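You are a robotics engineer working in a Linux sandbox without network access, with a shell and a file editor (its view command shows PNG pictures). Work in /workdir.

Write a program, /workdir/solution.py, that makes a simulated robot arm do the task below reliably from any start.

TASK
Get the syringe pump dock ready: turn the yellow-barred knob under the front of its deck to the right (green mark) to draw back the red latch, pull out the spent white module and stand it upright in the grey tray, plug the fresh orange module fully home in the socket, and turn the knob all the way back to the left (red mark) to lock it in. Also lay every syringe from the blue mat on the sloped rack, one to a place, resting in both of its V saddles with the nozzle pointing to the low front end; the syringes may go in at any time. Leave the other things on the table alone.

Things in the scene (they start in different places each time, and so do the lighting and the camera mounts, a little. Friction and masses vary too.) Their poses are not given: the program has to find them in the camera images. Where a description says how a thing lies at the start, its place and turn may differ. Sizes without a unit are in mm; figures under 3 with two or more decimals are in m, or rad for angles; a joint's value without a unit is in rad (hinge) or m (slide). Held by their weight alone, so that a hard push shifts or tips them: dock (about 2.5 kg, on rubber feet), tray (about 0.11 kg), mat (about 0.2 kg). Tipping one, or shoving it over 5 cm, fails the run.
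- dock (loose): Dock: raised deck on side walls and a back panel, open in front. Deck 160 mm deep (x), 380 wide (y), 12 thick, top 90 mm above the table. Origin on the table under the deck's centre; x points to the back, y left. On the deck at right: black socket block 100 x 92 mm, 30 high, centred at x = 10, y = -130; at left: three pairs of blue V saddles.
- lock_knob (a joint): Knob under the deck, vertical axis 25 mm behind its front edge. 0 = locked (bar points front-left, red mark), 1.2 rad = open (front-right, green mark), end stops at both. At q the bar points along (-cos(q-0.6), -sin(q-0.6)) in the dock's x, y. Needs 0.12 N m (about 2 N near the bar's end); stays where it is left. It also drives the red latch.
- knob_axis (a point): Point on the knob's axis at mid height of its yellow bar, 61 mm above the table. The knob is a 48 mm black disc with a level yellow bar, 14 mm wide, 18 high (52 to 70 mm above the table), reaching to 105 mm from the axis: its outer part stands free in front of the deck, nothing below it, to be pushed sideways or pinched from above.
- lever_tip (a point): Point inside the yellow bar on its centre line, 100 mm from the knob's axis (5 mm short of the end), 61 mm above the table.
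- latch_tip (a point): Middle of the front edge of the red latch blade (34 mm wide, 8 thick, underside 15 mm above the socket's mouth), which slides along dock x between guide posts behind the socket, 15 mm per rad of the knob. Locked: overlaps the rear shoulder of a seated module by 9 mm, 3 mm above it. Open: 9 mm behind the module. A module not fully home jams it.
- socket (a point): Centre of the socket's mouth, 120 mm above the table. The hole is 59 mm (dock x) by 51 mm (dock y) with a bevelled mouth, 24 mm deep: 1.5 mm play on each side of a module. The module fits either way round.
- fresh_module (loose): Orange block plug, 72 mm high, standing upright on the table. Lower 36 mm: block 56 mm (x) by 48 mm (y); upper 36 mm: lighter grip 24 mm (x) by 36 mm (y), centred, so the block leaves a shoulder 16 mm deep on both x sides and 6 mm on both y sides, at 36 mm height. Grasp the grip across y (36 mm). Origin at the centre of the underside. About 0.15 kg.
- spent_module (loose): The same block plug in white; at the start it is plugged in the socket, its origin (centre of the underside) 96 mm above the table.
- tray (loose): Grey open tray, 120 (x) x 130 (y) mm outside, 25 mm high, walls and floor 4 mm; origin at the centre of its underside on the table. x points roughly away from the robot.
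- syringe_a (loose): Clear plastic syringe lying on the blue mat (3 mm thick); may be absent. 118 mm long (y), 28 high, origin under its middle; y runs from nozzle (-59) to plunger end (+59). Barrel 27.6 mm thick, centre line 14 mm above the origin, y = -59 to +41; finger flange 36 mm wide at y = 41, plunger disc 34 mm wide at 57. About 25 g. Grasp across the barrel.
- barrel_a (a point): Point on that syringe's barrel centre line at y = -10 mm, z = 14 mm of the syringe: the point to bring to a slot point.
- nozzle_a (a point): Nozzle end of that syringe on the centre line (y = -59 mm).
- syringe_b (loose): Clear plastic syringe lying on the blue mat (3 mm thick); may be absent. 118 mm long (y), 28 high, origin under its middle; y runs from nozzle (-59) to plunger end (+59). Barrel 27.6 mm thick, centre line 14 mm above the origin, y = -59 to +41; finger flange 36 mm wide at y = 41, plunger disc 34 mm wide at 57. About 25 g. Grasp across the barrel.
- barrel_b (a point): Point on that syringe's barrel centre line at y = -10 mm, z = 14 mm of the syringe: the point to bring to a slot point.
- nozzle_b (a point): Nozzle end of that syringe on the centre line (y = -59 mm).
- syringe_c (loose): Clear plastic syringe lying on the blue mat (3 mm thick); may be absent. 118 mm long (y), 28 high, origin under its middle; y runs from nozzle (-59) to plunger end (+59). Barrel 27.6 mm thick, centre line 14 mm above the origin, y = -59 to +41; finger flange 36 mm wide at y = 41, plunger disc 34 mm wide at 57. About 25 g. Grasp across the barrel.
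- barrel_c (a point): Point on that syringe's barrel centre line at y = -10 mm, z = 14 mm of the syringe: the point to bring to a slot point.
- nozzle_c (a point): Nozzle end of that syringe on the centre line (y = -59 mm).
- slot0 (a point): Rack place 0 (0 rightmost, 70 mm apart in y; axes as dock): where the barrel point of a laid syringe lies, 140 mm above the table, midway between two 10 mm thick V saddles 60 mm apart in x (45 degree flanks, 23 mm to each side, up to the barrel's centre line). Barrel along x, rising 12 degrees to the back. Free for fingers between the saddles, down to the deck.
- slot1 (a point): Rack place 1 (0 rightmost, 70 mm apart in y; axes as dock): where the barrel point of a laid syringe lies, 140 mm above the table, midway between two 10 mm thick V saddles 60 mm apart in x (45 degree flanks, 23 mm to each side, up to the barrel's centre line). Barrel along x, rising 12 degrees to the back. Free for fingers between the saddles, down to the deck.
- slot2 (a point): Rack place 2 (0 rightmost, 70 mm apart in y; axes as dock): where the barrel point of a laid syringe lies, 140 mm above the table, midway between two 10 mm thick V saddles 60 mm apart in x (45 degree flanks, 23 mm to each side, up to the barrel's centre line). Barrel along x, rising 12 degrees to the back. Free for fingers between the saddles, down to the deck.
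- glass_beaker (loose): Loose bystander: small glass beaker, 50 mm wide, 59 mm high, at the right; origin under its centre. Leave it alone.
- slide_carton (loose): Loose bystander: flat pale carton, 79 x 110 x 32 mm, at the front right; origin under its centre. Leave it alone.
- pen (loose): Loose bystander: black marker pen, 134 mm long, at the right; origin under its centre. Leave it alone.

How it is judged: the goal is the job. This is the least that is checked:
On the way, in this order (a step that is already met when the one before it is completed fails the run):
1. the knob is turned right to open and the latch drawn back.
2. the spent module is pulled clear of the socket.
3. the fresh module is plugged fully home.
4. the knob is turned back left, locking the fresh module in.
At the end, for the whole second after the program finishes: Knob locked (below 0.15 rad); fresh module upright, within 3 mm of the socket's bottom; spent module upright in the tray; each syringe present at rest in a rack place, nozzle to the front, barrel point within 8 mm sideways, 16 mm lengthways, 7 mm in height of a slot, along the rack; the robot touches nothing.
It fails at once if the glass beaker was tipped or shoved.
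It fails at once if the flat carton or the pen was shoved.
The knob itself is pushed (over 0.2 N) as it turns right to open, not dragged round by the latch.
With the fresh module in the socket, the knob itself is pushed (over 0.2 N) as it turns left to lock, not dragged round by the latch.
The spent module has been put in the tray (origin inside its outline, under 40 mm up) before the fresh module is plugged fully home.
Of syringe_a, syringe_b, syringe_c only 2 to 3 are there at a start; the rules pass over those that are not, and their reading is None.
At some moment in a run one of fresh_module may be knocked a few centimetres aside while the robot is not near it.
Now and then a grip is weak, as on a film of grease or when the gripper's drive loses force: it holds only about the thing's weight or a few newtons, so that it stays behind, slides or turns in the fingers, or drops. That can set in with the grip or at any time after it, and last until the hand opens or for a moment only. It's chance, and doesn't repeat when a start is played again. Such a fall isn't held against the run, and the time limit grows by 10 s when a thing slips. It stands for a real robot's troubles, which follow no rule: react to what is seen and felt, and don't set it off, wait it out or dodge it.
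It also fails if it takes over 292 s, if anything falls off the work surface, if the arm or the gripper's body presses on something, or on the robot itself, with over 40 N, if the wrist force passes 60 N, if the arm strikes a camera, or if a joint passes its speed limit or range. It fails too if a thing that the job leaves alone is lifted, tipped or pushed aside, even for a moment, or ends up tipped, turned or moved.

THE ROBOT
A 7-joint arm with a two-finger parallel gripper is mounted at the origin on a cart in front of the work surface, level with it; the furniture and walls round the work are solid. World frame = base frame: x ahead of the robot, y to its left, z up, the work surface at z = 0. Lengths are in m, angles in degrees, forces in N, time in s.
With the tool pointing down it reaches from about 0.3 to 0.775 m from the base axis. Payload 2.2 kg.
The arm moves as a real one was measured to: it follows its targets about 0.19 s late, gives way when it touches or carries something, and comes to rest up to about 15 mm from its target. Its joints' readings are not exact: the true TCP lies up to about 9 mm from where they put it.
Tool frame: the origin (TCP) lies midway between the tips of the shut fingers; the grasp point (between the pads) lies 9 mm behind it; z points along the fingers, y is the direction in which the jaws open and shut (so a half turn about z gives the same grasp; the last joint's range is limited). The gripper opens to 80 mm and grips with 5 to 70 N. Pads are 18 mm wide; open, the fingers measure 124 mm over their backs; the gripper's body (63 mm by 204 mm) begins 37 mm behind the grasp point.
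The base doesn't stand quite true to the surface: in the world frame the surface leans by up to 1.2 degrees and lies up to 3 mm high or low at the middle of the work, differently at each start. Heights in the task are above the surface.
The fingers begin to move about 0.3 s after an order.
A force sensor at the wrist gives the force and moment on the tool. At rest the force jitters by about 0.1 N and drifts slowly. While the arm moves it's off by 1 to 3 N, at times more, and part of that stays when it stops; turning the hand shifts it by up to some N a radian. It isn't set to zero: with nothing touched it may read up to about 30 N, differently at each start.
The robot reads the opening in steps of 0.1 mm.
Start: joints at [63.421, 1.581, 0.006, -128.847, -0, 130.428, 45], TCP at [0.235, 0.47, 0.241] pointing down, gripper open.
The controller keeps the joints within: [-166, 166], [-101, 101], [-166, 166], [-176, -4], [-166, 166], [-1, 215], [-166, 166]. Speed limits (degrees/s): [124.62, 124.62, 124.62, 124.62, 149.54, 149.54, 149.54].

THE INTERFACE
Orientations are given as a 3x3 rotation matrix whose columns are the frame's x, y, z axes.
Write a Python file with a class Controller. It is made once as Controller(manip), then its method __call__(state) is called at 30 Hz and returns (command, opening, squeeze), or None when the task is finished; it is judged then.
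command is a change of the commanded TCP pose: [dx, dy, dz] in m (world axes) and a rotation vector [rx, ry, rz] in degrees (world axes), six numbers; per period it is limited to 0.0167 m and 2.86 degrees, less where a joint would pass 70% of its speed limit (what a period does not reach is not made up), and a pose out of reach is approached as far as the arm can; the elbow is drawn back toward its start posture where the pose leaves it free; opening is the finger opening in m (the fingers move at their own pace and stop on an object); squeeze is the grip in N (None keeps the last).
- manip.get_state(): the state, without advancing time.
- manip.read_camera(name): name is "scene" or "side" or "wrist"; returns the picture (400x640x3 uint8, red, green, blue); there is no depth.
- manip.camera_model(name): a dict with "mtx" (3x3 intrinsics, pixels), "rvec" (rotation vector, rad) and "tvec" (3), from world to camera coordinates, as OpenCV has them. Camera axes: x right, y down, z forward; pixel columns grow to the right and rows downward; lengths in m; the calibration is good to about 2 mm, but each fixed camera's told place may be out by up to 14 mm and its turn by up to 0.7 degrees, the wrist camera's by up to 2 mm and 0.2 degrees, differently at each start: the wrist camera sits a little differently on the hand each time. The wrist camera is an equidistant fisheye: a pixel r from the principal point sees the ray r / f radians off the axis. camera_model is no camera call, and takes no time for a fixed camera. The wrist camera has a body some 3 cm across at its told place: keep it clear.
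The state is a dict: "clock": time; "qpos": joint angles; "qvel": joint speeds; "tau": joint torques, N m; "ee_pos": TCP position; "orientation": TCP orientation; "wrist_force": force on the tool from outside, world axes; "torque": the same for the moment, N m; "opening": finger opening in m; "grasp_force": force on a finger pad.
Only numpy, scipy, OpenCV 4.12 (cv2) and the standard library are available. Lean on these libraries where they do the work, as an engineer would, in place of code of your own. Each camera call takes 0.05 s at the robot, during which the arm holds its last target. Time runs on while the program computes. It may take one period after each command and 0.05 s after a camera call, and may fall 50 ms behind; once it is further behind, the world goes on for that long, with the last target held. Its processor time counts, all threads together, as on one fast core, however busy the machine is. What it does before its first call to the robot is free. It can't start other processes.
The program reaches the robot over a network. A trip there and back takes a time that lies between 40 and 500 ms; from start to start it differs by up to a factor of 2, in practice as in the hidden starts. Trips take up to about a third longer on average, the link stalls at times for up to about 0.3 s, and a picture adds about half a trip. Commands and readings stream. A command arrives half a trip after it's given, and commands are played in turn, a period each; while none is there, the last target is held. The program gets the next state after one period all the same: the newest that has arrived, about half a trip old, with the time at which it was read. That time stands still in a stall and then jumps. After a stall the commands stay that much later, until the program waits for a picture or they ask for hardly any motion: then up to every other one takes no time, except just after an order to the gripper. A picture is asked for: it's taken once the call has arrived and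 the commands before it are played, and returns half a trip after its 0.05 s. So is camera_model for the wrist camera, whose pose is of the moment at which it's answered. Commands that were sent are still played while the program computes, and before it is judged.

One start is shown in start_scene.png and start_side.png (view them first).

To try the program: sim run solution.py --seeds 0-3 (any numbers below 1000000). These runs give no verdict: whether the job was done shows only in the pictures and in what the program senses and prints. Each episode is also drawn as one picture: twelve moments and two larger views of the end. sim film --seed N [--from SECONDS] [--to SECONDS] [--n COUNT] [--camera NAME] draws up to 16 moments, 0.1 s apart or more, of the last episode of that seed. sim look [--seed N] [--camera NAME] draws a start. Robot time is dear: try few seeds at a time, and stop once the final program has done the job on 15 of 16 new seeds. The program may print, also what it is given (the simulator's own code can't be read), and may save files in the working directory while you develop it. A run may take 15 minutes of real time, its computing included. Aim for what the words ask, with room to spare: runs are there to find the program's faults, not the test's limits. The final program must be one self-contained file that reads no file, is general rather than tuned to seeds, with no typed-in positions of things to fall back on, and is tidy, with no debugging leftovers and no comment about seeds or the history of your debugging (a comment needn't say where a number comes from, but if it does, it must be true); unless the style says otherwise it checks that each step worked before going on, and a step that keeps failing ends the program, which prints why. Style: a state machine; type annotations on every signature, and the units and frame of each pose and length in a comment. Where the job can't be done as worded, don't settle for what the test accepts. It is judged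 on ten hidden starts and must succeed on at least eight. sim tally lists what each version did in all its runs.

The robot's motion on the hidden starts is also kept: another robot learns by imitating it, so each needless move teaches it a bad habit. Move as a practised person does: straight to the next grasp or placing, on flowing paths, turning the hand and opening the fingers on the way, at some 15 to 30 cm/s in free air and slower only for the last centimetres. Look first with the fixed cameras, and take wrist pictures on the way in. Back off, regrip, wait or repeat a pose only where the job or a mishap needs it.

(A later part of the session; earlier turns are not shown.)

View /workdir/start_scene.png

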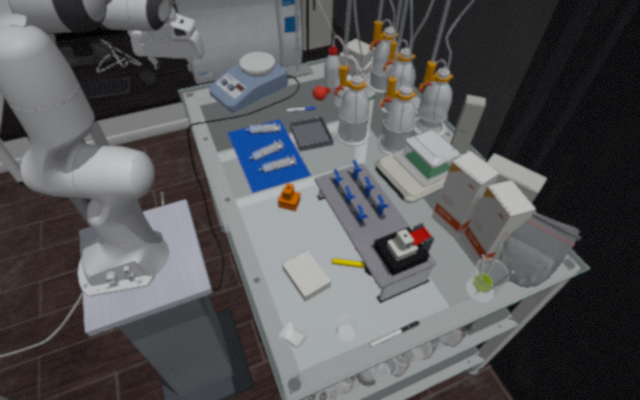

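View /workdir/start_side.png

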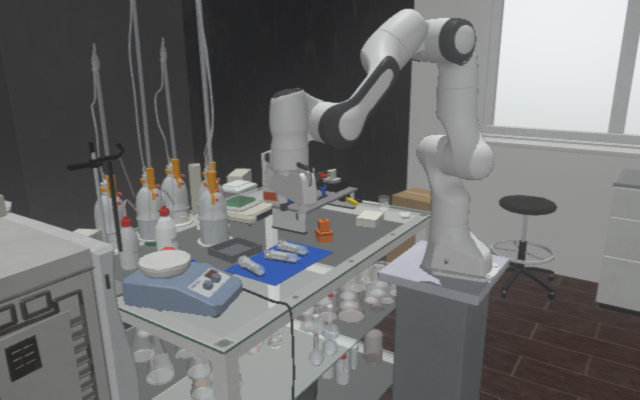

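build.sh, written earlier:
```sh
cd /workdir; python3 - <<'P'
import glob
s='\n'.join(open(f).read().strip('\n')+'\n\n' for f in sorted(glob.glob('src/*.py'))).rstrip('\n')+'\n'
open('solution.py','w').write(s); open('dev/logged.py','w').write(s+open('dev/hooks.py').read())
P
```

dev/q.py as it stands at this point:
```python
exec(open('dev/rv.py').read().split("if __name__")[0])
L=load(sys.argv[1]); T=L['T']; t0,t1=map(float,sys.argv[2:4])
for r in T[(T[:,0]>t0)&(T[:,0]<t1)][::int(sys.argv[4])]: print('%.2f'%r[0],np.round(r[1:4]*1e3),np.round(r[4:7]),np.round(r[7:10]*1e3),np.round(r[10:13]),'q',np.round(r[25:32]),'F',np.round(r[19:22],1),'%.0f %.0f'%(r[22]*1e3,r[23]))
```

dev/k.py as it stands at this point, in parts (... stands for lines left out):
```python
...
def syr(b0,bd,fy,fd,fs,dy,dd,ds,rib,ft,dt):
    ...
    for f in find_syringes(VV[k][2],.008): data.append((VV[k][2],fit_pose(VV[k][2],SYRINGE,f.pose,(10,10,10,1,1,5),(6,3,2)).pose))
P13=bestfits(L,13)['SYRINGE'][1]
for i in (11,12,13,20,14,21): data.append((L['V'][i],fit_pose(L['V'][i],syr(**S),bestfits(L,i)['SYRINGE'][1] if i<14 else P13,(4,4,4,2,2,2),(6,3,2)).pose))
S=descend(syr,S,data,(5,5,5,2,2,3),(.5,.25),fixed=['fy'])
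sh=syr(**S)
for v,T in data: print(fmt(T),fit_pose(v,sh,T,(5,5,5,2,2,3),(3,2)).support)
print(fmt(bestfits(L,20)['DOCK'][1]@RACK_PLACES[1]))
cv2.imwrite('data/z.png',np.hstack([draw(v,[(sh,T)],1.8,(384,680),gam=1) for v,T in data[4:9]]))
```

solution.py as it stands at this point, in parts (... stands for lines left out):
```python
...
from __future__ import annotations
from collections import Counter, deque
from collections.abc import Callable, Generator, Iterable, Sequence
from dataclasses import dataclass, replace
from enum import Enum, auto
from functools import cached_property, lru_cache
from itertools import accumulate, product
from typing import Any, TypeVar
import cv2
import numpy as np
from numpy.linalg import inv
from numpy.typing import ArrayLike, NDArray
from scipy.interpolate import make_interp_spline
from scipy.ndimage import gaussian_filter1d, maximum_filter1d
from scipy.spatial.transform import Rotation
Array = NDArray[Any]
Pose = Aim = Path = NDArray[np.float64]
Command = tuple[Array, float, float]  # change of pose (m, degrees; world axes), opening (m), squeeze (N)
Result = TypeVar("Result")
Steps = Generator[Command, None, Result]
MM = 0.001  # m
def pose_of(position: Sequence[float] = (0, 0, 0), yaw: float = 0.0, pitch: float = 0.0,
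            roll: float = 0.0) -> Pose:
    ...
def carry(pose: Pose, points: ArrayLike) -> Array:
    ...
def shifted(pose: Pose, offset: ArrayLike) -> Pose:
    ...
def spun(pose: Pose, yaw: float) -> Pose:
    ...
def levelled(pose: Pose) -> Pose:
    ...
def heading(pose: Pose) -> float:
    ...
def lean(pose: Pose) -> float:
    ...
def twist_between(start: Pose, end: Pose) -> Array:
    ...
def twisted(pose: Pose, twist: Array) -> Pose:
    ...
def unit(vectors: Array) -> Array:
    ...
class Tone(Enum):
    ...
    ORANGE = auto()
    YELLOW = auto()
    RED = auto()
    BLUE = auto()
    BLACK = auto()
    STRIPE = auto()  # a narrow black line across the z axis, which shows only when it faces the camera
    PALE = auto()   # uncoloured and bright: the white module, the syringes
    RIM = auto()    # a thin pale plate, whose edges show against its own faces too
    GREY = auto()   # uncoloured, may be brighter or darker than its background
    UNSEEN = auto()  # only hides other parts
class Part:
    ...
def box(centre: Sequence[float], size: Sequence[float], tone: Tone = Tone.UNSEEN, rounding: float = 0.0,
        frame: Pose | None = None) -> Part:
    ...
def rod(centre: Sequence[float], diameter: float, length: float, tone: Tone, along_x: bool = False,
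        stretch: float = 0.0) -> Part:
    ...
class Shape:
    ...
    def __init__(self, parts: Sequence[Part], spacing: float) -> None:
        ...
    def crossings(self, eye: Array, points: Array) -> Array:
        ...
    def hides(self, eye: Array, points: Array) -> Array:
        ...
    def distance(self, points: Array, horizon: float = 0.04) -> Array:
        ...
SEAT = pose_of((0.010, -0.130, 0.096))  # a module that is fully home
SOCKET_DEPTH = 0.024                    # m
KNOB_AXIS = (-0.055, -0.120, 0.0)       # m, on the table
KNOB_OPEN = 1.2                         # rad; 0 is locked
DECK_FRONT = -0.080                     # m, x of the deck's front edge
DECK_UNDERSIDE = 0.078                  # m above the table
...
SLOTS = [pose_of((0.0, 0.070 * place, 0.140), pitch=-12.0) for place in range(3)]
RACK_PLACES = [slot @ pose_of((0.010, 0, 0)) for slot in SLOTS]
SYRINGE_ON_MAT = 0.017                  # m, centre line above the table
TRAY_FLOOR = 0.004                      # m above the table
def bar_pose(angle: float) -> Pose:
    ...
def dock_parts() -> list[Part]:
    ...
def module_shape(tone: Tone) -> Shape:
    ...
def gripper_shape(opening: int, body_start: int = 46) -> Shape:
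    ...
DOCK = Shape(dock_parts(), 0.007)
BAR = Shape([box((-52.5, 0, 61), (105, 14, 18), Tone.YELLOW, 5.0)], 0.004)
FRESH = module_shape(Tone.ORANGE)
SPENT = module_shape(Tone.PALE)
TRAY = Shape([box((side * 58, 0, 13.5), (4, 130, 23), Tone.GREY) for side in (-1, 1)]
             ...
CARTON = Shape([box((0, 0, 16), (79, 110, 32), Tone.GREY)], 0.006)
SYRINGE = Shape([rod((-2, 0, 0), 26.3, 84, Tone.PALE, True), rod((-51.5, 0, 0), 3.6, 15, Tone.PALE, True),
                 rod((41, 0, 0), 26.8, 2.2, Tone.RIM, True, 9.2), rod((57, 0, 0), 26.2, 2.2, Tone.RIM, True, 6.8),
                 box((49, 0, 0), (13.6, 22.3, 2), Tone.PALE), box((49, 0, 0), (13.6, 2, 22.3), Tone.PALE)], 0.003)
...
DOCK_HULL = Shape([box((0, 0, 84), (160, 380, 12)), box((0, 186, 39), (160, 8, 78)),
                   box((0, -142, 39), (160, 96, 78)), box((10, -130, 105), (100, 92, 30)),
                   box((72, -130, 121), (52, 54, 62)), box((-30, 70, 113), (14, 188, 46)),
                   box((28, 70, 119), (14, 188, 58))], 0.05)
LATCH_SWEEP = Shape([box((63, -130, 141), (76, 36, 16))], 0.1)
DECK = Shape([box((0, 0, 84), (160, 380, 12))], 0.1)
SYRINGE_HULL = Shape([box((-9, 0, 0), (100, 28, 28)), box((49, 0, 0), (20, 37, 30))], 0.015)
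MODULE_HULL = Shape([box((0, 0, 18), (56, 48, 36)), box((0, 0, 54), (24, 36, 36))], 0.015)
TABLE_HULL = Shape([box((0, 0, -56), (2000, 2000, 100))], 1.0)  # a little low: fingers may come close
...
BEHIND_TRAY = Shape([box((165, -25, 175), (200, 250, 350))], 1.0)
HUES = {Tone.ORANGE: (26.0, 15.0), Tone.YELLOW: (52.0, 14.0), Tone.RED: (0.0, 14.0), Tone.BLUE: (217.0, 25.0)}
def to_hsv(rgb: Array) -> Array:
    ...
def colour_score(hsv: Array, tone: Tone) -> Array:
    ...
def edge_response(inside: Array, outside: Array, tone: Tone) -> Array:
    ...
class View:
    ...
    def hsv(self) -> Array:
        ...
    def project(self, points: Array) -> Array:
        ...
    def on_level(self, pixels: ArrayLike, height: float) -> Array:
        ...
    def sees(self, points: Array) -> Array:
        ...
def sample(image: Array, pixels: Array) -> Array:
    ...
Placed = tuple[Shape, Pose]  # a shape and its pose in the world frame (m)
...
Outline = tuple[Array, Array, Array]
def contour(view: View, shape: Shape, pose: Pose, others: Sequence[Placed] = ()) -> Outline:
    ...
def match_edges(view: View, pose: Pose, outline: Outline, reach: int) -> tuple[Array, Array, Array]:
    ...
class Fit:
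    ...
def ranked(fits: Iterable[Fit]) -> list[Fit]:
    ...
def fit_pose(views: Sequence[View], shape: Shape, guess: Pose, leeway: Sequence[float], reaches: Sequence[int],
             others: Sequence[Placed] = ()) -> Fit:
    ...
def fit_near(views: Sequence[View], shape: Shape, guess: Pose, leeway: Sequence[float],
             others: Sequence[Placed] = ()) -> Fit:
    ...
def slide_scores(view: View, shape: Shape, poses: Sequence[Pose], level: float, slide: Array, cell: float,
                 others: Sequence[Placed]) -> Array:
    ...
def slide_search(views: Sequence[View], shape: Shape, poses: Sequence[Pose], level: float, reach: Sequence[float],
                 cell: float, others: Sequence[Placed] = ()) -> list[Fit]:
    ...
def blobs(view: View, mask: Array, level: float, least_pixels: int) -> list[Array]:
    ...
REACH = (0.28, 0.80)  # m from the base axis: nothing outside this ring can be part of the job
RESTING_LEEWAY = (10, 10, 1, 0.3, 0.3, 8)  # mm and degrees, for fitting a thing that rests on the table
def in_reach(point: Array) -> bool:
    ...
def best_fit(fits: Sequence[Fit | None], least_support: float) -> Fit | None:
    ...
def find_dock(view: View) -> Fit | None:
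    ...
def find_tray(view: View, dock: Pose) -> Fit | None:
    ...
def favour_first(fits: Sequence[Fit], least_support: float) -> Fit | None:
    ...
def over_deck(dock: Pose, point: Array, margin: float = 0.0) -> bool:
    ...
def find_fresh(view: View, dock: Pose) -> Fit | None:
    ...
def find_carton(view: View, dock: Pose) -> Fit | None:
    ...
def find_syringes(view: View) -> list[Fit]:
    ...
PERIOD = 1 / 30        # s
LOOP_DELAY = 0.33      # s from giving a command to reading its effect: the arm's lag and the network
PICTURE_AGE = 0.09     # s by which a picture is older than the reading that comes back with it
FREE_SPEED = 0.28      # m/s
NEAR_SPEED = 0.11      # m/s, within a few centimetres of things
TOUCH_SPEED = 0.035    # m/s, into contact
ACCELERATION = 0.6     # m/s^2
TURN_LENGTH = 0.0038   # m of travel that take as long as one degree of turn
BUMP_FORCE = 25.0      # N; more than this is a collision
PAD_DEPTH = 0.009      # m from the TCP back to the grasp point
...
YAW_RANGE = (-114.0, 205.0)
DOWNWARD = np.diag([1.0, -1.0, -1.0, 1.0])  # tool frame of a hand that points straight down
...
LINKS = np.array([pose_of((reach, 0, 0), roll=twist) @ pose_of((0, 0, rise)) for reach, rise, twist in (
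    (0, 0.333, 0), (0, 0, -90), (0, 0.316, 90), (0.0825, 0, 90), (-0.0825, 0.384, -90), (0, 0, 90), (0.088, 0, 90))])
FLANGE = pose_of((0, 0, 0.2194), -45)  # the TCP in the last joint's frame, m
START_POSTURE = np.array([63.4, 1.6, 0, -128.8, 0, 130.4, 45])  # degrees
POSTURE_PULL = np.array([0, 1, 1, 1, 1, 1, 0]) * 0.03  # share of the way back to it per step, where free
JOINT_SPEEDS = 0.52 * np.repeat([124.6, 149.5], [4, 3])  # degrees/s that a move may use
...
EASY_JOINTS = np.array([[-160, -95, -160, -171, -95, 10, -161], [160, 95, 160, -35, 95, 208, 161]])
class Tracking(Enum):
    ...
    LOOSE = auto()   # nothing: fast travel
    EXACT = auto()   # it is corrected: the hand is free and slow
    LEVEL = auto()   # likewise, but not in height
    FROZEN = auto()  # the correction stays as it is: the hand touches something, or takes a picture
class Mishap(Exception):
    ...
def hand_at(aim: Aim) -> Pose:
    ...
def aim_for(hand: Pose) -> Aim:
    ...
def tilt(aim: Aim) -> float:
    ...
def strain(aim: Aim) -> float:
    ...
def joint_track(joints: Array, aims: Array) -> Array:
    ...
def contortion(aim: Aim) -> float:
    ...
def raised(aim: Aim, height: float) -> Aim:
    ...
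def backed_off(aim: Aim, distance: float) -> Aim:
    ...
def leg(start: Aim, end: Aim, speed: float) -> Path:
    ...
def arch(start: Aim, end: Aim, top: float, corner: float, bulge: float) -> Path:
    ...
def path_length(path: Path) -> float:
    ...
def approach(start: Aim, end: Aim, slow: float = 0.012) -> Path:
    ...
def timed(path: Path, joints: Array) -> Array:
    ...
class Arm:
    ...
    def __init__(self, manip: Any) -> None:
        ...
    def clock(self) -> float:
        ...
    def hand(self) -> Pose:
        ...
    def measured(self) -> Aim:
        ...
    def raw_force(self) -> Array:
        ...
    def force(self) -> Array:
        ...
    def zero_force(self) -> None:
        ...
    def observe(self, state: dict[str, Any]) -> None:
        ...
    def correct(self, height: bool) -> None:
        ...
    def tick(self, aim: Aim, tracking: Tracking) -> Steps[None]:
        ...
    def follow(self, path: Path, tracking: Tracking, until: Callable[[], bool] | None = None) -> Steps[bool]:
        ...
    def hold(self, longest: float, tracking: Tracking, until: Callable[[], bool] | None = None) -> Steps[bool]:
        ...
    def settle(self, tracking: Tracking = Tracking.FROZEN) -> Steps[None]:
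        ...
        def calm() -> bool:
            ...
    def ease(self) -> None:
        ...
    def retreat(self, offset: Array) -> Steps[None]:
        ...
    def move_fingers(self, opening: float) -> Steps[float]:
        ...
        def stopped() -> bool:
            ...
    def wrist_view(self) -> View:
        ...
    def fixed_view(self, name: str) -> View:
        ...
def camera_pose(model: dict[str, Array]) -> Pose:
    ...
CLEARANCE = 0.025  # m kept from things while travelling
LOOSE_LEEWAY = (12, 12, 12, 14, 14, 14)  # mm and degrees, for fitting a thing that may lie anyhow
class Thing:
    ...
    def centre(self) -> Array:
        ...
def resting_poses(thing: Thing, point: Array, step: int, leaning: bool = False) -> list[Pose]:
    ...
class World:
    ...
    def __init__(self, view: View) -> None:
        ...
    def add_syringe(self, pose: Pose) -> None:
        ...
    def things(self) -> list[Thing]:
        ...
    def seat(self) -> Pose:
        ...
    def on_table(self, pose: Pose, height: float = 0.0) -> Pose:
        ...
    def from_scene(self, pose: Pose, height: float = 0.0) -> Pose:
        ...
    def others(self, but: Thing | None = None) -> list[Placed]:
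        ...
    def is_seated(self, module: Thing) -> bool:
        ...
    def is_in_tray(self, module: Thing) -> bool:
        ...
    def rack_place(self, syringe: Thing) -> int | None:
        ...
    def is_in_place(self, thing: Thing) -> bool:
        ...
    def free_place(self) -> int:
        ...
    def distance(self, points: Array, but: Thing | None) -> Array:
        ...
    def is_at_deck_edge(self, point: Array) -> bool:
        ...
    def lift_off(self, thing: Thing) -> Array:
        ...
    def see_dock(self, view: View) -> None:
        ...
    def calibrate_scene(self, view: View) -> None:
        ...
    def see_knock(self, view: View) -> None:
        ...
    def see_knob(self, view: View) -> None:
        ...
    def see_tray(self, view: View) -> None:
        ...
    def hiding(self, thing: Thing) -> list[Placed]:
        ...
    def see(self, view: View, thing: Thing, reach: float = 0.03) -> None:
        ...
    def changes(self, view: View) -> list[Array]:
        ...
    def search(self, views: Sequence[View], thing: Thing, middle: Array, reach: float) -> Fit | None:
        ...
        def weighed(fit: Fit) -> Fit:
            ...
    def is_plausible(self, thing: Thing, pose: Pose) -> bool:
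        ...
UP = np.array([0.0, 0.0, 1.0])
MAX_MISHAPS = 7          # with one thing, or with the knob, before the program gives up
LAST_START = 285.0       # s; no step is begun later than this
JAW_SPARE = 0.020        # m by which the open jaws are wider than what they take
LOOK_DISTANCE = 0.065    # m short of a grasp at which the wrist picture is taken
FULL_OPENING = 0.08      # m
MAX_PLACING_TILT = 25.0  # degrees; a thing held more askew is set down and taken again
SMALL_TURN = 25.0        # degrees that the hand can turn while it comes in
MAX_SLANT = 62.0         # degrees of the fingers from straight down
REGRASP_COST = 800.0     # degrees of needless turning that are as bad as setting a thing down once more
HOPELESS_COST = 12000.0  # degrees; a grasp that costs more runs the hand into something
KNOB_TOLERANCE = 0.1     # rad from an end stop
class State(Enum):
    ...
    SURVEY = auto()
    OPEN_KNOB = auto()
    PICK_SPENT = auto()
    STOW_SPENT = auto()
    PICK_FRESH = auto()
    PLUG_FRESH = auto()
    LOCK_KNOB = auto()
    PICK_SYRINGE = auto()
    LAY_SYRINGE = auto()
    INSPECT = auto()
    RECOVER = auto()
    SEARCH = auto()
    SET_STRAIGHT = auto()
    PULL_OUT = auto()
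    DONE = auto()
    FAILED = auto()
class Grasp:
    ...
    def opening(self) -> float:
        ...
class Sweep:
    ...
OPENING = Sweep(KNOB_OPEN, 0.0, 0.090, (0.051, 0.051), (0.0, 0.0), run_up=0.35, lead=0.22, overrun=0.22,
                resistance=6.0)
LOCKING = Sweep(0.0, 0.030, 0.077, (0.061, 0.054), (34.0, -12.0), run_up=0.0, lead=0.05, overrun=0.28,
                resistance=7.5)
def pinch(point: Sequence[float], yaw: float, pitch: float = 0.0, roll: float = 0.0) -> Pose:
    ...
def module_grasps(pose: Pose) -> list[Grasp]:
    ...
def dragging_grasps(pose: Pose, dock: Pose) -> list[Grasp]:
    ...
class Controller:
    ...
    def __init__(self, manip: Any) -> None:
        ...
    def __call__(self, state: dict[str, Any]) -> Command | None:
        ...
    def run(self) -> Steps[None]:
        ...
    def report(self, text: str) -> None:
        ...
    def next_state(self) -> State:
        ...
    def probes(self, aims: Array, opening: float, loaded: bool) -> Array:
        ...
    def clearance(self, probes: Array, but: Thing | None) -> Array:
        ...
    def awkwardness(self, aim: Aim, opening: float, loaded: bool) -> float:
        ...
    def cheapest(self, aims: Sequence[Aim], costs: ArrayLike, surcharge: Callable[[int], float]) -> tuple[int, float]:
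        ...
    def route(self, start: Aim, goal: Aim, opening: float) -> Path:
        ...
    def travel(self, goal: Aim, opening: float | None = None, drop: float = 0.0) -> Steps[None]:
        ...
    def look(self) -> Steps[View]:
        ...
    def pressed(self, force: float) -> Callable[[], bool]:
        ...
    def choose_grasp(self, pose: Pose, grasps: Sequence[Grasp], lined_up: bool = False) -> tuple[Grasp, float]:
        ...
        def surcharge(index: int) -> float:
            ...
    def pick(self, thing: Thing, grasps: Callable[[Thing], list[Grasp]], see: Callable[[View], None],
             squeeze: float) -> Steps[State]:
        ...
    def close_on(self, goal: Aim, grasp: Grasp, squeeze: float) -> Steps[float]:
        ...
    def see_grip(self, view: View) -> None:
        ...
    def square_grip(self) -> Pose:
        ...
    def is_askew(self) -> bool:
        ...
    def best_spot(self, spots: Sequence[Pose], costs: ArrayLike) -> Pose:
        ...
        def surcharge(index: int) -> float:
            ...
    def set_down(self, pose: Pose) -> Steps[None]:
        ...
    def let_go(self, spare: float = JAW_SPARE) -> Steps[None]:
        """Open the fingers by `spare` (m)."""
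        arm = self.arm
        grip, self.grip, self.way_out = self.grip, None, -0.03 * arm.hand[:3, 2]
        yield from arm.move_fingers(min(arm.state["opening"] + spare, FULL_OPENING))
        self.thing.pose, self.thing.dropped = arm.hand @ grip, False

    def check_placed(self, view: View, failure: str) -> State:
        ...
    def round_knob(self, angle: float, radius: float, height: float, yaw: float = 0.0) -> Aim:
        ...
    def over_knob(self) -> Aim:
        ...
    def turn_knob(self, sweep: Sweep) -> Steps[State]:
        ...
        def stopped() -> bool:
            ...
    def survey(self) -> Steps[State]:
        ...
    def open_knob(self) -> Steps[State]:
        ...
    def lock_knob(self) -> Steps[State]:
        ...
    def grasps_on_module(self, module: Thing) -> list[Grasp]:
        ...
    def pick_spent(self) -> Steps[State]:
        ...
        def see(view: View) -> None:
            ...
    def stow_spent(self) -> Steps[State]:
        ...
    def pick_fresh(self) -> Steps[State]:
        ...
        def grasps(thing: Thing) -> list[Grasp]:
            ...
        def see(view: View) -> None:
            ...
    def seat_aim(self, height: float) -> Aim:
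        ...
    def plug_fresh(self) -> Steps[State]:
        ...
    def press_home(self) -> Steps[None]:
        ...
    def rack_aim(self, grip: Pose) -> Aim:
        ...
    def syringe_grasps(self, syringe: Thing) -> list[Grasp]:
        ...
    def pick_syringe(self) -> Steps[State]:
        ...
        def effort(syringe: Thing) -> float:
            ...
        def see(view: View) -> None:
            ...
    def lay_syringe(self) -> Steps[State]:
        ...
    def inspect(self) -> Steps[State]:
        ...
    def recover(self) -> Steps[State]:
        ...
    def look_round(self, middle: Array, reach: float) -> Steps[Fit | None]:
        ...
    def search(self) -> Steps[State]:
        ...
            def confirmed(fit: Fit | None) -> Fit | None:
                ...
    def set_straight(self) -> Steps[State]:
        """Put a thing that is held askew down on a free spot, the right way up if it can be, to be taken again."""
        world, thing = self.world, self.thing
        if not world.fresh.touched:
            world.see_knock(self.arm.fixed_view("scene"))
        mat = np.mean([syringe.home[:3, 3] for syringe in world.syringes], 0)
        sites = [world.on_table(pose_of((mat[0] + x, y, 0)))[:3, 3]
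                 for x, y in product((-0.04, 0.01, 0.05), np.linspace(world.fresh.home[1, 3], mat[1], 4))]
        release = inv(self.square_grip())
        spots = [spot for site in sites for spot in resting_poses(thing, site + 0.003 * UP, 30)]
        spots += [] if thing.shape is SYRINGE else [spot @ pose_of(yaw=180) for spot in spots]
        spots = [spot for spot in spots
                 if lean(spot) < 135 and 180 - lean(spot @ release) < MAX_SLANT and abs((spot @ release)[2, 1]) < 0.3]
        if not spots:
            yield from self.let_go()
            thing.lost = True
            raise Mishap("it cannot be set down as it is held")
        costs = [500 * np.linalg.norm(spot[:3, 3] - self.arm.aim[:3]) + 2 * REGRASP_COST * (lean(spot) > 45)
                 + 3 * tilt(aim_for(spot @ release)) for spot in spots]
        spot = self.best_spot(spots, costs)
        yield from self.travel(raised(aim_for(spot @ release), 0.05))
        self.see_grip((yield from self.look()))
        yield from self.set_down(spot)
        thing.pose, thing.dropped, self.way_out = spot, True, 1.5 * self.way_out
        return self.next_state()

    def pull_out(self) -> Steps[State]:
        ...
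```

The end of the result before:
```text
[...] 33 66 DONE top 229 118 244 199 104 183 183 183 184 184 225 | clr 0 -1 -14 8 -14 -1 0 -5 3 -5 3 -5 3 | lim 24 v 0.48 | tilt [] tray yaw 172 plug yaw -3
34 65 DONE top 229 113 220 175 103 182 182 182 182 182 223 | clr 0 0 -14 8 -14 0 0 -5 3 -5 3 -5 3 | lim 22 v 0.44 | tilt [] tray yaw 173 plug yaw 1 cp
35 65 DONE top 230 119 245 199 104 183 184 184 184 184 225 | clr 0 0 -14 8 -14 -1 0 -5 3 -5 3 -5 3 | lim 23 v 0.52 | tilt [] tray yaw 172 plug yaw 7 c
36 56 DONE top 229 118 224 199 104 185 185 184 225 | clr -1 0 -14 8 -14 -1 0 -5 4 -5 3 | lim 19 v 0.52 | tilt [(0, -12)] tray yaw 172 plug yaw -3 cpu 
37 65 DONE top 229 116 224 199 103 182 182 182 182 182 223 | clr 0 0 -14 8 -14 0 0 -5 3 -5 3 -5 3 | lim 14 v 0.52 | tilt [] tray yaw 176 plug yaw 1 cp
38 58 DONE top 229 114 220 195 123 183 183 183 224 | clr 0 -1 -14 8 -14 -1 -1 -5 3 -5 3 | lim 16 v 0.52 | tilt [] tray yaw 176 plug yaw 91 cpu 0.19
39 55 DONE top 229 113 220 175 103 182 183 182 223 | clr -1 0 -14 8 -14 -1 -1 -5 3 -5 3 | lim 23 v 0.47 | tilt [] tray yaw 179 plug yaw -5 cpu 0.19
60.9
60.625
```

```bash
cd /workdir && sed -i 's/self.grip, None, -0.03 \* arm.hand/self.grip, None, -0.04 * arm.hand/; s/thing.pose, thing.dropped, self.way_out = spot, True, 1.5 \* self.way_out/thing.pose, thing.dropped = spot, True/' src/60_task.py && sh build.sh && pyflakes solution.py; awk 'length>120' solution.py; OMP_NUM_THREADS=1 python3 dev/kin.py 1 7 13 | cut -c1-150; sim run solution.py --seeds 104-107 2>&1 | tail -150
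```

```text
1 54 DONE top 229 116 220 205 104 183 173 184 225 | clr 0 -1 -14 8 -14 -1 -1 -5 3 -5 3 | lim 17 v 0.51 | tilt [] tray yaw 171 plug yaw 7 cpu 0.15
7 55 DONE top 229 135 223 187 103 182 172 182 223 | clr 0 -1 -14 1 -14 -1 -1 -5 3 -5 3 | lim 11 v 0.52 | tilt [(-14, 0)] tray yaw 178 plug yaw -3 cpu 
13 56 DONE top 229 135 220 205 104 183 174 184 225 | clr -1 0 -14 8 -14 -1 0 -5 3 -5 3 | lim 24 v 0.52 | tilt [] tray yaw 178 plug yaw -5 cpu 0.14
seed 104: ran (73.48 s, 1.32 s of it while the program computed)
  peaks (forces smoothed over 0.04 s; joint_speed as a share of its limit): {'wrist_N': 8.15, 'joint_speed': 0.44}
  printed:
      0.0 s  SURVEY
      4.6 s  OPEN_KNOB
      8.1 s  dock: the knob stopped at 1.32 rad
      8.1 s  RECOVER
     10.6 s  PICK_SPENT
     14.0 s  STOW_SPENT
     21.2 s  PICK_FRESH
     26.7 s  PLUG_FRESH
     33.6 s  LOCK_KNOB
     38.3 s  PICK_SYRINGE
     44.2 s  LAY_SYRINGE
     49.1 s  PICK_SYRINGE
     54.2 s  LAY_SYRINGE
     58.9 s  PICK_SYRINGE
     64.9 s  LAY_SYRINGE
     70.6 s  INSPECT
     72.0 s  DONE
seed 105: ran (75.34 s, 1.75 s of it while the program computed)
  peaks (forces smoothed over 0.04 s; joint_speed as a share of its limit): {'wrist_N': 10.51, 'joint_speed': 0.52}
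  printed:
      0.0 s  SURVEY
      4.6 s  OPEN_KNOB
      8.0 s  dock: the knob stopped at 1.32 rad
      8.0 s  RECOVER
     10.4 s  PICK_SPENT
     14.2 s  STOW_SPENT
     21.3 s  PICK_FRESH
     27.3 s  PLUG_FRESH
     34.3 s  LOCK_KNOB
     39.0 s  PICK_SYRINGE
     45.0 s  LAY_SYRINGE
     49.8 s  PICK_SYRINGE
     55.9 s  LAY_SYRINGE
     61.3 s  PICK_SYRINGE
     66.7 s  LAY_SYRINGE
     72.2 s  INSPECT
     73.6 s  DONE
seed 106: ran (71.38 s, 1.18 s of it while the program computed)
  peaks (forces smoothed over 0.04 s; joint_speed as a share of its limit): {'wrist_N': 10.85, 'joint_speed': 0.45}
  printed:
      0.0 s  SURVEY
      4.8 s  OPEN_KNOB
      8.2 s  dock: the knob stopped at 1.32 rad
      8.2 s  RECOVER
     10.7 s  PICK_SPENT
     14.2 s  STOW_SPENT
     21.3 s  PICK_FRESH
     25.8 s  PLUG_FRESH
     34.3 s  LOCK_KNOB
     39.0 s  PICK_SYRINGE
     44.0 s  LAY_SYRINGE
     48.4 s  PICK_SYRINGE
     54.0 s  LAY_SYRINGE
     58.5 s  PICK_SYRINGE
     63.9 s  LAY_SYRINGE
     68.5 s  INSPECT
     69.9 s  DONE
seed 107: ran (77.49 s, 1.85 s of it while the program computed)
  peaks (forces smoothed over 0.04 s; joint_speed as a share of its limit): {'wrist_N': 9.37, 'joint_speed': 0.39}
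  printed:
      0.1 s  SURVEY
      4.9 s  OPEN_KNOB
      7.7 s  PICK_SPENT
     11.6 s  STOW_SPENT
     18.2 s  PICK_FRESH
     23.1 s  PLUG_FRESH
     36.0 s  LOCK_KNOB
     40.8 s  PICK_SYRINGE
     46.0 s  LAY_SYRINGE
     46.6 s  syringe 2: it slipped out of the fingers
     46.6 s  RECOVER
     47.5 s  PICK_SYRINGE
     51.0 s  LAY_SYRINGE
     55.5 s  PICK_SYRINGE
     61.1 s  LAY_SYRINGE
     65.6 s  PICK_SYRINGE
     70.2 s  LAY_SYRINGE
     74.4 s  INSPECT
     75.8 s  DONE
seed 104 drawn, picture: /workdir/pics/film_33_104.png
seed 105 drawn, picture: /workdir/pics/film_33_105.png
seed 106 drawn, picture: /workdir/pics/film_33_106.png
seed 107 drawn, picture: /workdir/pics/film_33_107.png
4 run
```

```bash
cd /workdir && sim tally | tail -1; echo 36 > dev/limit; sim run dev/logged.py --seeds 106,107 2>&1 | tail -50
```

```text
version 14, solution.py as it stands: 4 runs, on seeds 104-107; peak wrist force 11 N, highest fall 0 mm, largest shift of a thing to be left alone 1 mm
seed 106: ran (38.21 s, 0.62 s of it while the program computed)
  peaks (forces smoothed over 0.04 s; joint_speed as a share of its limit): {'wrist_N': 6.06, 'joint_speed': 0.47}
  printed:
      0.0 s  SURVEY
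      4.8 s  OPEN_KNOB
      8.2 s  dock: the knob stopped at 1.32 rad
      8.2 s  RECOVER
     10.7 s  PICK_SPENT
     14.2 s  STOW_SPENT
           spent module [ -7.53   0.09   3.56   1.95  -0.38 163.49] knob 1.19
     21.1 s  PICK_FRESH
     25.6 s  PLUG_FRESH
     26.2 s  fresh module: it slipped out of the fingers
     26.2 s  RECOVER
     27.6 s  PICK_FRESH
     31.3 s  PLUG_FRESH
    log /workdir/data/run_224714501_5442.pkl
seed 107: ran (38.42 s, 0.55 s of it while the program computed)
  peaks (forces smoothed over 0.04 s; joint_speed as a share of its limit): {'wrist_N': 9.35, 'joint_speed': 0.37}
  printed:
      0.1 s  SURVEY
      4.9 s  OPEN_KNOB
      7.7 s  PICK_SPENT
     11.6 s  STOW_SPENT
           spent module [  -6.05    0.04    8.73   -0.54   -0.25 -178.62] knob 1.20
     18.1 s  PICK_FRESH
     22.9 s  PLUG_FRESH
           fresh module [-0.02 -1.35 -0.17  0.05  0.84 -0.01] knob 1.20
     30.7 s  LOCK_KNOB
     35.4 s  PICK_SYRINGE
    log /workdir/data/run_224701200_5443.pkl
seed 106 drawn, picture: /workdir/pics/film_35_106.png
seed 107 drawn, picture: /workdir/pics/film_35_107.png
2 run
```

```bash
cd /workdir && export OMP_NUM_THREADS=1; python3 dev/q.py 224714501 6.6 9.2 3 | cut -c1-62,100-; python3 dev/q.py 224701200 26 31 3| cut -c1-70,110-;  python3 dev/rv.py 224701200 | sed -n 5,20p; cat > dev/k.py <<'E'
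exec(open('dev/rv.py').read().split("if __name__")[0])
ims=[]
for lid,vi in (('224714501',2),('224701200',2),('224188331',10),('224188968',12)):
    L=load(lid); v=View(*L['views'][vi][:5]); dock=[f[3] for f in L['fits'] if f[1]=='DOCK' and f[0]<=vi][-1]
    w=World.__new__(World); w.dock=dock; w.see_knob(v); print(lid,w.knob,L['views'][vi][5:])
    im=draw(v,[(DOCK,dock),(BAR,dock@bar_pose(1.2 if vi==2 else 0))],2); ims.append(im[100:800,200:1080])
cv2.imwrite('data/z.png',grid(ims,2))
E
python3 dev/k.py
```

View /workdir/data/z.png

```text
6.63 [ 502. -262.   52.] [-0. -2.  0.] [ 519. -231.   54.] [-1   10.  153.   14.] F [0.1 3.  1.8] 0 1
6.73 [ 502. -272.   52.] [-0. -2.  0.] [ 515. -242.   54.] [-1   10.  153.   13.] F [1.6 1.6 0.6] 0 1
6.83 [ 502. -283.   52.] [-0. -2.  0.] [ 510. -251.   54.] [-1   10.  153.   12.] F [2.3 2.1 0.4] 0 1
6.93 [ 503. -293.   52.] [-0. -2.  0.] [ 506. -261.   54.] [-1   10.  153.   11.] F [1.6 2.6 0.4] 0 1
7.03 [ 505. -300.   52.] [-0. -2.  0.] [ 504. -270.   55.] [-1   10.  153.   10.] F [ 1.   2.5 -0.2] 0 1
7.13 [ 507. -305.   52.] [-0. -2.  0.] [ 504. -280.   56.] [-1   10.  153.    9.] F [0.7 2.2 0. ] 0 1
7.23 [ 508. -308.   52.] [-0. -2.  0.] [ 505. -289.   57.] [-1   10.  153.    9.] F [ 0.2  2.1 -0.4] 0 1
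7.33 [ 509. -311.   52.] [-0. -2.  0.] [ 507. -296.   57.] [-1   10.  153.    8.] F [0.2 2.4 0.3] 0 1
7.43 [ 510. -313.   52.] [-0. -2.  0.] [ 509. -299.   56.] [-1   10.  153.    8.] F [-0.4  3.9  2.2] 0 3
7.53 [ 511. -315.   52.] [-0. -2.  0.] [ 509. -300.   57.] [-1    9.  152.    8.] F [-1.9  5.4  2.9] 0 3
7.63 [ 512. -317.   52.] [-0. -2.  0.] [ 510. -300.   57.] [-1    9.  152.    8.] F [-2.2  5.5  2.2] 0 3
7.73 [ 514. -319.   52.] [-0. -2.  0.] [ 511. -302.   57.] [-1    9.  152.    8.] F [-2.   5.6  2.4] 0 3
7.83 [ 515. -321.   52.] [-0. -2.  0.] [ 512. -303.   57.] [-1    9.  151.    8.] F [-1.6  5.7  2. ] 0 3
7.93 [ 516. -323.   52.] [-0. -2.  0.] [ 513. -305.   57.] [-1    9.  151.    8.] F [-1.9  5.9  2. ] 0 3
8.03 [ 517. -325.   52.] [-0. -2.  0.] [ 515. -307.   57.] [-1    8.  151.    8.] F [-1.8  6.1  1.9] 0 3
8.28 [ 517. -311.   60.] [-1. -3.  1.] [ 518. -312.   57.] [-1    8.  150.    8.] F [-1.5  6.   2.1] 0 3
8.38 [ 517. -311.   68.] [-1. -3.  1.] [ 518. -312.   57.] [-1    8.  150.    8.] F [-1.8  5.   2.1] 0 2
8.47 [ 517. -311.   79.] [-1. -3.  1.] [ 519. -312.   57.] [-1    8.  150.    8.] F [-2.9  1.8  1.6] 0 1
8.57 [ 517. -311.   89.] [-1. -3.  1.] [ 519. -312.   58.] [-1    8.  150.    8.] F [-3.1  1.9 -0.8] 0 1
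8.67 [ 517. -311.   96.] [-1. -3.  1.] [ 520. -312.   60.] [-1    8.  150.    8.] F [-2.3  1.9 -2.5] 0 1
8.78 [ 517. -311.   97.] [-1. -3.  1.] [ 522. -311.   68.] [-0    8.  150.    8.] F [-1.2  2.2 -2.5] 0 1
8.88 [ 517. -311.   97.] [-1. -3.  1.] [ 524. -312.   79.] [-0    8.  149.    8.] F [ 0.1  1.  -0.7] 0 0
8.97 [ 517. -311.   97.] [-1. -3.  1.] [ 526. -313.   89.] [-0    7.  148.    8.] F [ 0.3  0.9 -0.2] 0 0
9.07 [ 517. -311.   97.] [-1. -3.  1.] [ 527. -314.   95.] [-0    7.  148.    8.] F [0.3 0.7 0.6] 0 0
9.18 [ 517. -311.   97.] [-1. -3.  1.] [ 526. -315.   96.] [-0    7.  148.    8.] F [0. 0. 0.] 0 0
26.01 [ 615. -248.  228.] [ 6. -1. -1.] [ 576. -228.  230.] [19. -1. -30.    3.] F [-0.9 -0.7 -0.3] 36 60
26.11 [ 617. -249.  225.] [ 5. -1. -1.] [ 589. -235.  230.] [15. -1. -29.    8.] F [-1.1 -1.5 -1.4] 36 60
26.22 [ 618. -250.  217.] [ 5. -1. -1.] [ 601. -242.  228.] [11. -1. -28.   11.] F [-1.2 -1.  -1.3] 36 60
26.32 [ 618. -250.  206.] [ 5. -1. -1.] [ 609. -246.  226.] [ 8. -1. -27.   14.] F [-0.7 -1.3 -0.9] 36 60
26.41 [ 618. -250.  199.] [ 5. -1. -1.] [ 613. -248.  223.] [ 7. -1. -27.   15.] F [-0.6 -2.  -0.5] 36 60
26.51 [ 618. -250.  198.] [ 5. -1. -1.] [ 614. -249.  216.] [ 7. -1. -27.   15.] F [-0.7 -2.2 -0.8] 36 60
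26.61 [ 618. -250.  198.] [ 5. -1. -1.] [ 612. -249.  207.] [ 6. -0. -27.   15.] F [-0.5 -1.9 -1.4] 36 60
26.71 [ 618. -250.  198.] [ 5. -1. -1.] [ 612. -249.  199.] [ 6.  0. -27.   15.] F [-0.7 -1.6 -1.6] 36 60
26.81 [ 618. -250.  198.] [ 5. -1. -1.] [ 612. -249.  195.] [ 6.  0. -27.   15.] F [-0.9 -2.  -2. ] 36 60
27.07 [ 618. -249.  196.] [ 5. -1. -1.] [ 614. -249.  196.] [ 6.  0. -27.   15.] F [0.2 0.1 0.5] 36 60
27.18 [ 618. -249.  194.] [ 5. -0. -1.] [ 614. -249.  196.] [ 6. -0. -27.   16.] F [0.2 0.3 0.8] 36 60
27.27 [ 618. -249.  192.] [ 5. -0. -1.] [ 615. -249.  196.] [ 6. -0. -27.   16.] F [0.2 0.2 0.8] 36 60
27.36 [ 618. -249.  189.] [ 5. -0. -1.] [ 615. -248.  195.] [ 5. -0. -27.   16.] F [0.1 0.1 0.6] 36 60
27.47 [ 618. -249.  187.] [ 5. -0. -1.] [ 615. -247.  194.] [ 5.  0. -27.   16.] F [0.  0.2 0.5] 36 60
27.57 [ 618. -249.  186.] [ 5. -0. -1.] [ 615. -247.  192.] [ 5.  0. -27.   16.] F [-0.2  0.3  0.5] 36 60
27.68 [ 618. -249.  185.] [ 5. -0. -1.] [ 616. -247.  189.] [ 5. -0. -28.   17.] F [0.  0.4 0.9] 36 60
27.76 [ 618. -249.  184.] [ 5. -0. -1.] [ 616. -247.  188.] [ 5. -0. -28.   17.] F [-0.1  0.4  1. ] 36 60
27.88 [ 618. -249.  183.] [ 5. -0. -1.] [ 617. -248.  185.] [ 5. -0. -28.   17.] F [-0.1  0.4  0.7] 36 60
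27.97 [ 618. -249.  182.] [ 5. -0. -1.] [ 617. -248.  184.] [ 5. -0. -28.   17.] F [-0.1  0.1  0.7] 36 60
28.07 [ 618. -249.  180.] [ 5. -0. -1.] [ 618. -248.  183.] [ 5. -0. -29.   17.] F [-0.1  0.1  0.5] 36 60
28.17 [ 618. -249.  179.] [ 5. -0. -1.] [ 618. -248.  182.] [ 5. -1. -29.   17.] F [-0.2  0.2  0.7] 36 60
28.27 [ 618. -249.  178.] [ 5. -0. -1.] [ 618. -247.  182.] [ 5. -1. -29.   17.] F [-0.2  0.1  0.7] 36 60
28.37 [ 618. -249.  177.] [ 5. -0. -1.] [ 619. -248.  181.] [ 5. -1. -29.   17.] F [-0.   0.2  0.6] 36 60
28.47 [ 618. -249.  176.] [ 5. -0. -1.] [ 619. -248.  179.] [ 5. -1. -29.   17.] F [0.  0.3 0.7] 36 60
28.56 [ 618. -249.  175.] [ 5. -0. -1.] [ 619. -248.  178.] [ 5. -0. -29.   17.] F [0.1 0.2 0.4] 36 60
28.67 [ 618. -249.  173.] [ 5. -0. -1.] [ 619. -249.  177.] [ 5. -0. -29.   17.] F [-0.1 -0.   0.6] 36 60
28.77 [ 618. -249.  172.] [ 5. -0. -1.] [ 619. -249.  176.] [ 5. -0. -29.   17.] F [-0.1  0.   1. ] 36 60
28.82 [ 618. -249.  171.] [ 5. -0. -1.] [ 619. -249.  175.] [ 5. -0. -30.   17.] F [-0.1  0.2  0.8] 36 60
28.96 [ 618. -249.  168.] [ 5. -0. -1.] [ 619. -249.  174.] [ 5. -0. -30.   17.] F [-0.1  0.4  0.8] 36 60
29.07 [ 618. -249.  164.] [ 5. -0. -1.] [ 619. -249.  173.] [ 5. -0. -30.   17.] F [-0.   0.4  0.6] 36 60
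29.17 [ 618. -249.  161.] [ 5. -0. -1.] [ 619. -249.  172.] [ 5. -0. -30.   17.] F [-0.2  0.3  0.6] 36 60
29.27 [ 618. -249.  157.] [ 5. -0. -1.] [ 619. -250.  170.] [ 5. -0. -30.   17.] F [-0.3  0.   0.8] 36 60
29.37 [ 618. -249.  154.] [ 5. -0. -1.] [ 619. -250.  167.] [ 5. -0. -30.   17.] F [-0.4  0.2  0.8] 36 60
29.47 [ 618. -249.  150.] [ 5. -0. -1.] [ 619. -250.  164.] [ 5. -0. -31.   17.] F [-0.9 -0.   0.8] 36 60
29.57 [ 619. -249.  147.] [ 5. -0. -1.] [ 619. -250.  160.] [ 5. -0. -31.   18.] F [-1.   0.2  0.6] 36 60
29.66 [ 619. -249.  143.] [ 5. -0. -1.] [ 619. -250.  156.] [ 5. -0. -31.   18.] F [-0.8  0.3  0.8] 36 60
29.77 [ 619. -249.  140.] [ 5. -0. -1.] [ 619. -250.  153.] [ 5. -0. -31.   18.] F [-2.1  1.   2.4] 36 60
29.87 [ 619. -250.  136.] [ 5. -0. -1.] [ 619. -250.  153.] [ 5. -0. -31.   18.] F [-5.3  2.1  7.4] 36 60
29.97 [ 619. -250.  153.] [ 5. -0. -1.] [ 619. -250.  153.] [ 5. -0. -31.   18.] F [-5.1  2.   8.5] 36 60
30.07 [ 619. -250.  153.] [ 5. -0. -1.] [ 619. -250.  153.] [ 5. -0. -31.   18.] F [-4.7  1.8  9.4] 36 60
30.16 [ 619. -250.  153.] [ 5. -0. -1.] [ 619. -250.  153.] [ 5. -0. -31.   18.] F [-4.   1.7  7.4] 36 60
30.27 [ 619. -250.  153.] [ 5. -0. -1.] [ 619. -250.  153.] [ 5. -0. -31.   18.] F [-3.5  1.4  4.9] 36 60
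30.38 [ 619. -250.  153.] [ 5. -0. -1.] [ 620. -250.  154.] [ 5. -0. -32.   18.] F [-2.7  0.9  4.2] 38 0
30.47 [ 619. -250.  153.] [ 5. -0. -1.] [ 621. -251.  154.] [ 5. -0. -32.   18.] F [0.2 0.1 2.3] 46 0
30.78 [ 619. -250.  155.] [ 5. -0. -1.] [ 621. -250.  154.] [ 5. -0. -32.   18.] F [0.  0.2 2.1] 56 0
30.88 [ 619. -249.  161.] [ 5. -0. -1.] [ 621. -250.  154.] [ 5. -0. -32.   18.] F [-0.1  0.2  2.1] 56 0
30.97 [ 619. -249.  172.] [ 5. -0. -1.] [ 621. -250.  154.] [ 5. -0. -32.   18.] F [-0.2  0.1  2.1] 56 0
1 t=4.9 qv=7 DOCK 0.78 [ 598.65 -120.3     3.27] [ 4.38 -0.64 -0.91] d [ 4.45  5.04  4.01 -0.69 -0.69  0.06]
3 t=9.8 qv=1 DOCK 0.79 [ 599.88 -124.58    1.61] [ 4.97 -0.86 -1.13] d [ 0.88 -4.33 -1.74 -0.21 -0.23  0.58]
3 t=9.8 qv=1 SPENT 0.95 [ 619.51 -251.38  100.3 ] [ 4.69 -0.7  -1.05] d [ 0.05  0.05  0.01  0.08  0.16 -0.27]
4 t=16.4 qv=5 SPENT 0.75 [595.21 273.58  56.11] [173.82  -1.     0.95] d [-0.3  -0.72 -1.89  0.02 -1.    0.09]
4 t=16.4 qv=5 TRAY 0.76 [615.99 292.71  -5.84] [-4.71 -0.98 -0.48] d [ 1.17 -1.14 -3.31  0.31 -0.21 -2.27]
5 t=18.1 qv=2 SPENT 0.78 [609.82 293.33   2.79] [175.74   0.62   0.65] d [ 1.44  1.19 -2.    0.31 -0.47  0.55]
6 t=18.1 qv=2 FRESH 0.85 [452.67 -28.52  -0.35] [158.87  -0.02  -0.03] d [ 1.3   0.31 -0.35 -0.03 -0.02 -6.1 ]
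7 t=21.2 qv=1 FRESH 0.89 [455.53 -16.63   1.57] [158.4    1.23   0.73] d [ 3.42 -5.63  4.34  0.1  -0.04 -0.48]
8 t=27.0 qv=2 FRESH 0.95 [ 613.2  -251.44  140.49] [ 6.02 -0.32 -0.96] d [ 0.29 -1.24 -0.92 -0.03 -0.58  0.05]
8 t=27.0 qv=2 DOCK 0.78 [ 599.74 -124.44    1.39] [ 5.02 -0.91 -1.08] d [-0.13  0.15 -0.22  0.06 -0.06  0.05]
9 t=30.7 qv=0 DOCK 0.75 [ 599.4  -123.76    1.11] [ 5.04 -0.91 -0.9 ] d [-0.28  0.71 -0.26  0.17  0.    0.02]
9 t=30.7 qv=0 FRESH 0.94 [ 619.2  -252.34   99.13] [ 5.03 -0.07 -0.85] d [-2.47  0.1   0.08  0.1   0.93  0.03]
trip 0 slow ticks [(0.1, 0.63), (11.6, 0.25), (18.0, 0.15), (22.9, 0.08), (35.1, 0.14)]
224714501 1.3185325316614114 (8.2083, np.float64(4.236758832868048))
224701200 1.204718146112808 (7.725, np.float64(2.9181909372710244))
224188331 0.032153562197553255 (37.975, np.float64(1.7717521391229298))
224188968 0.048459150639031 (42.3167, np.float64(1.565357755797723))
```

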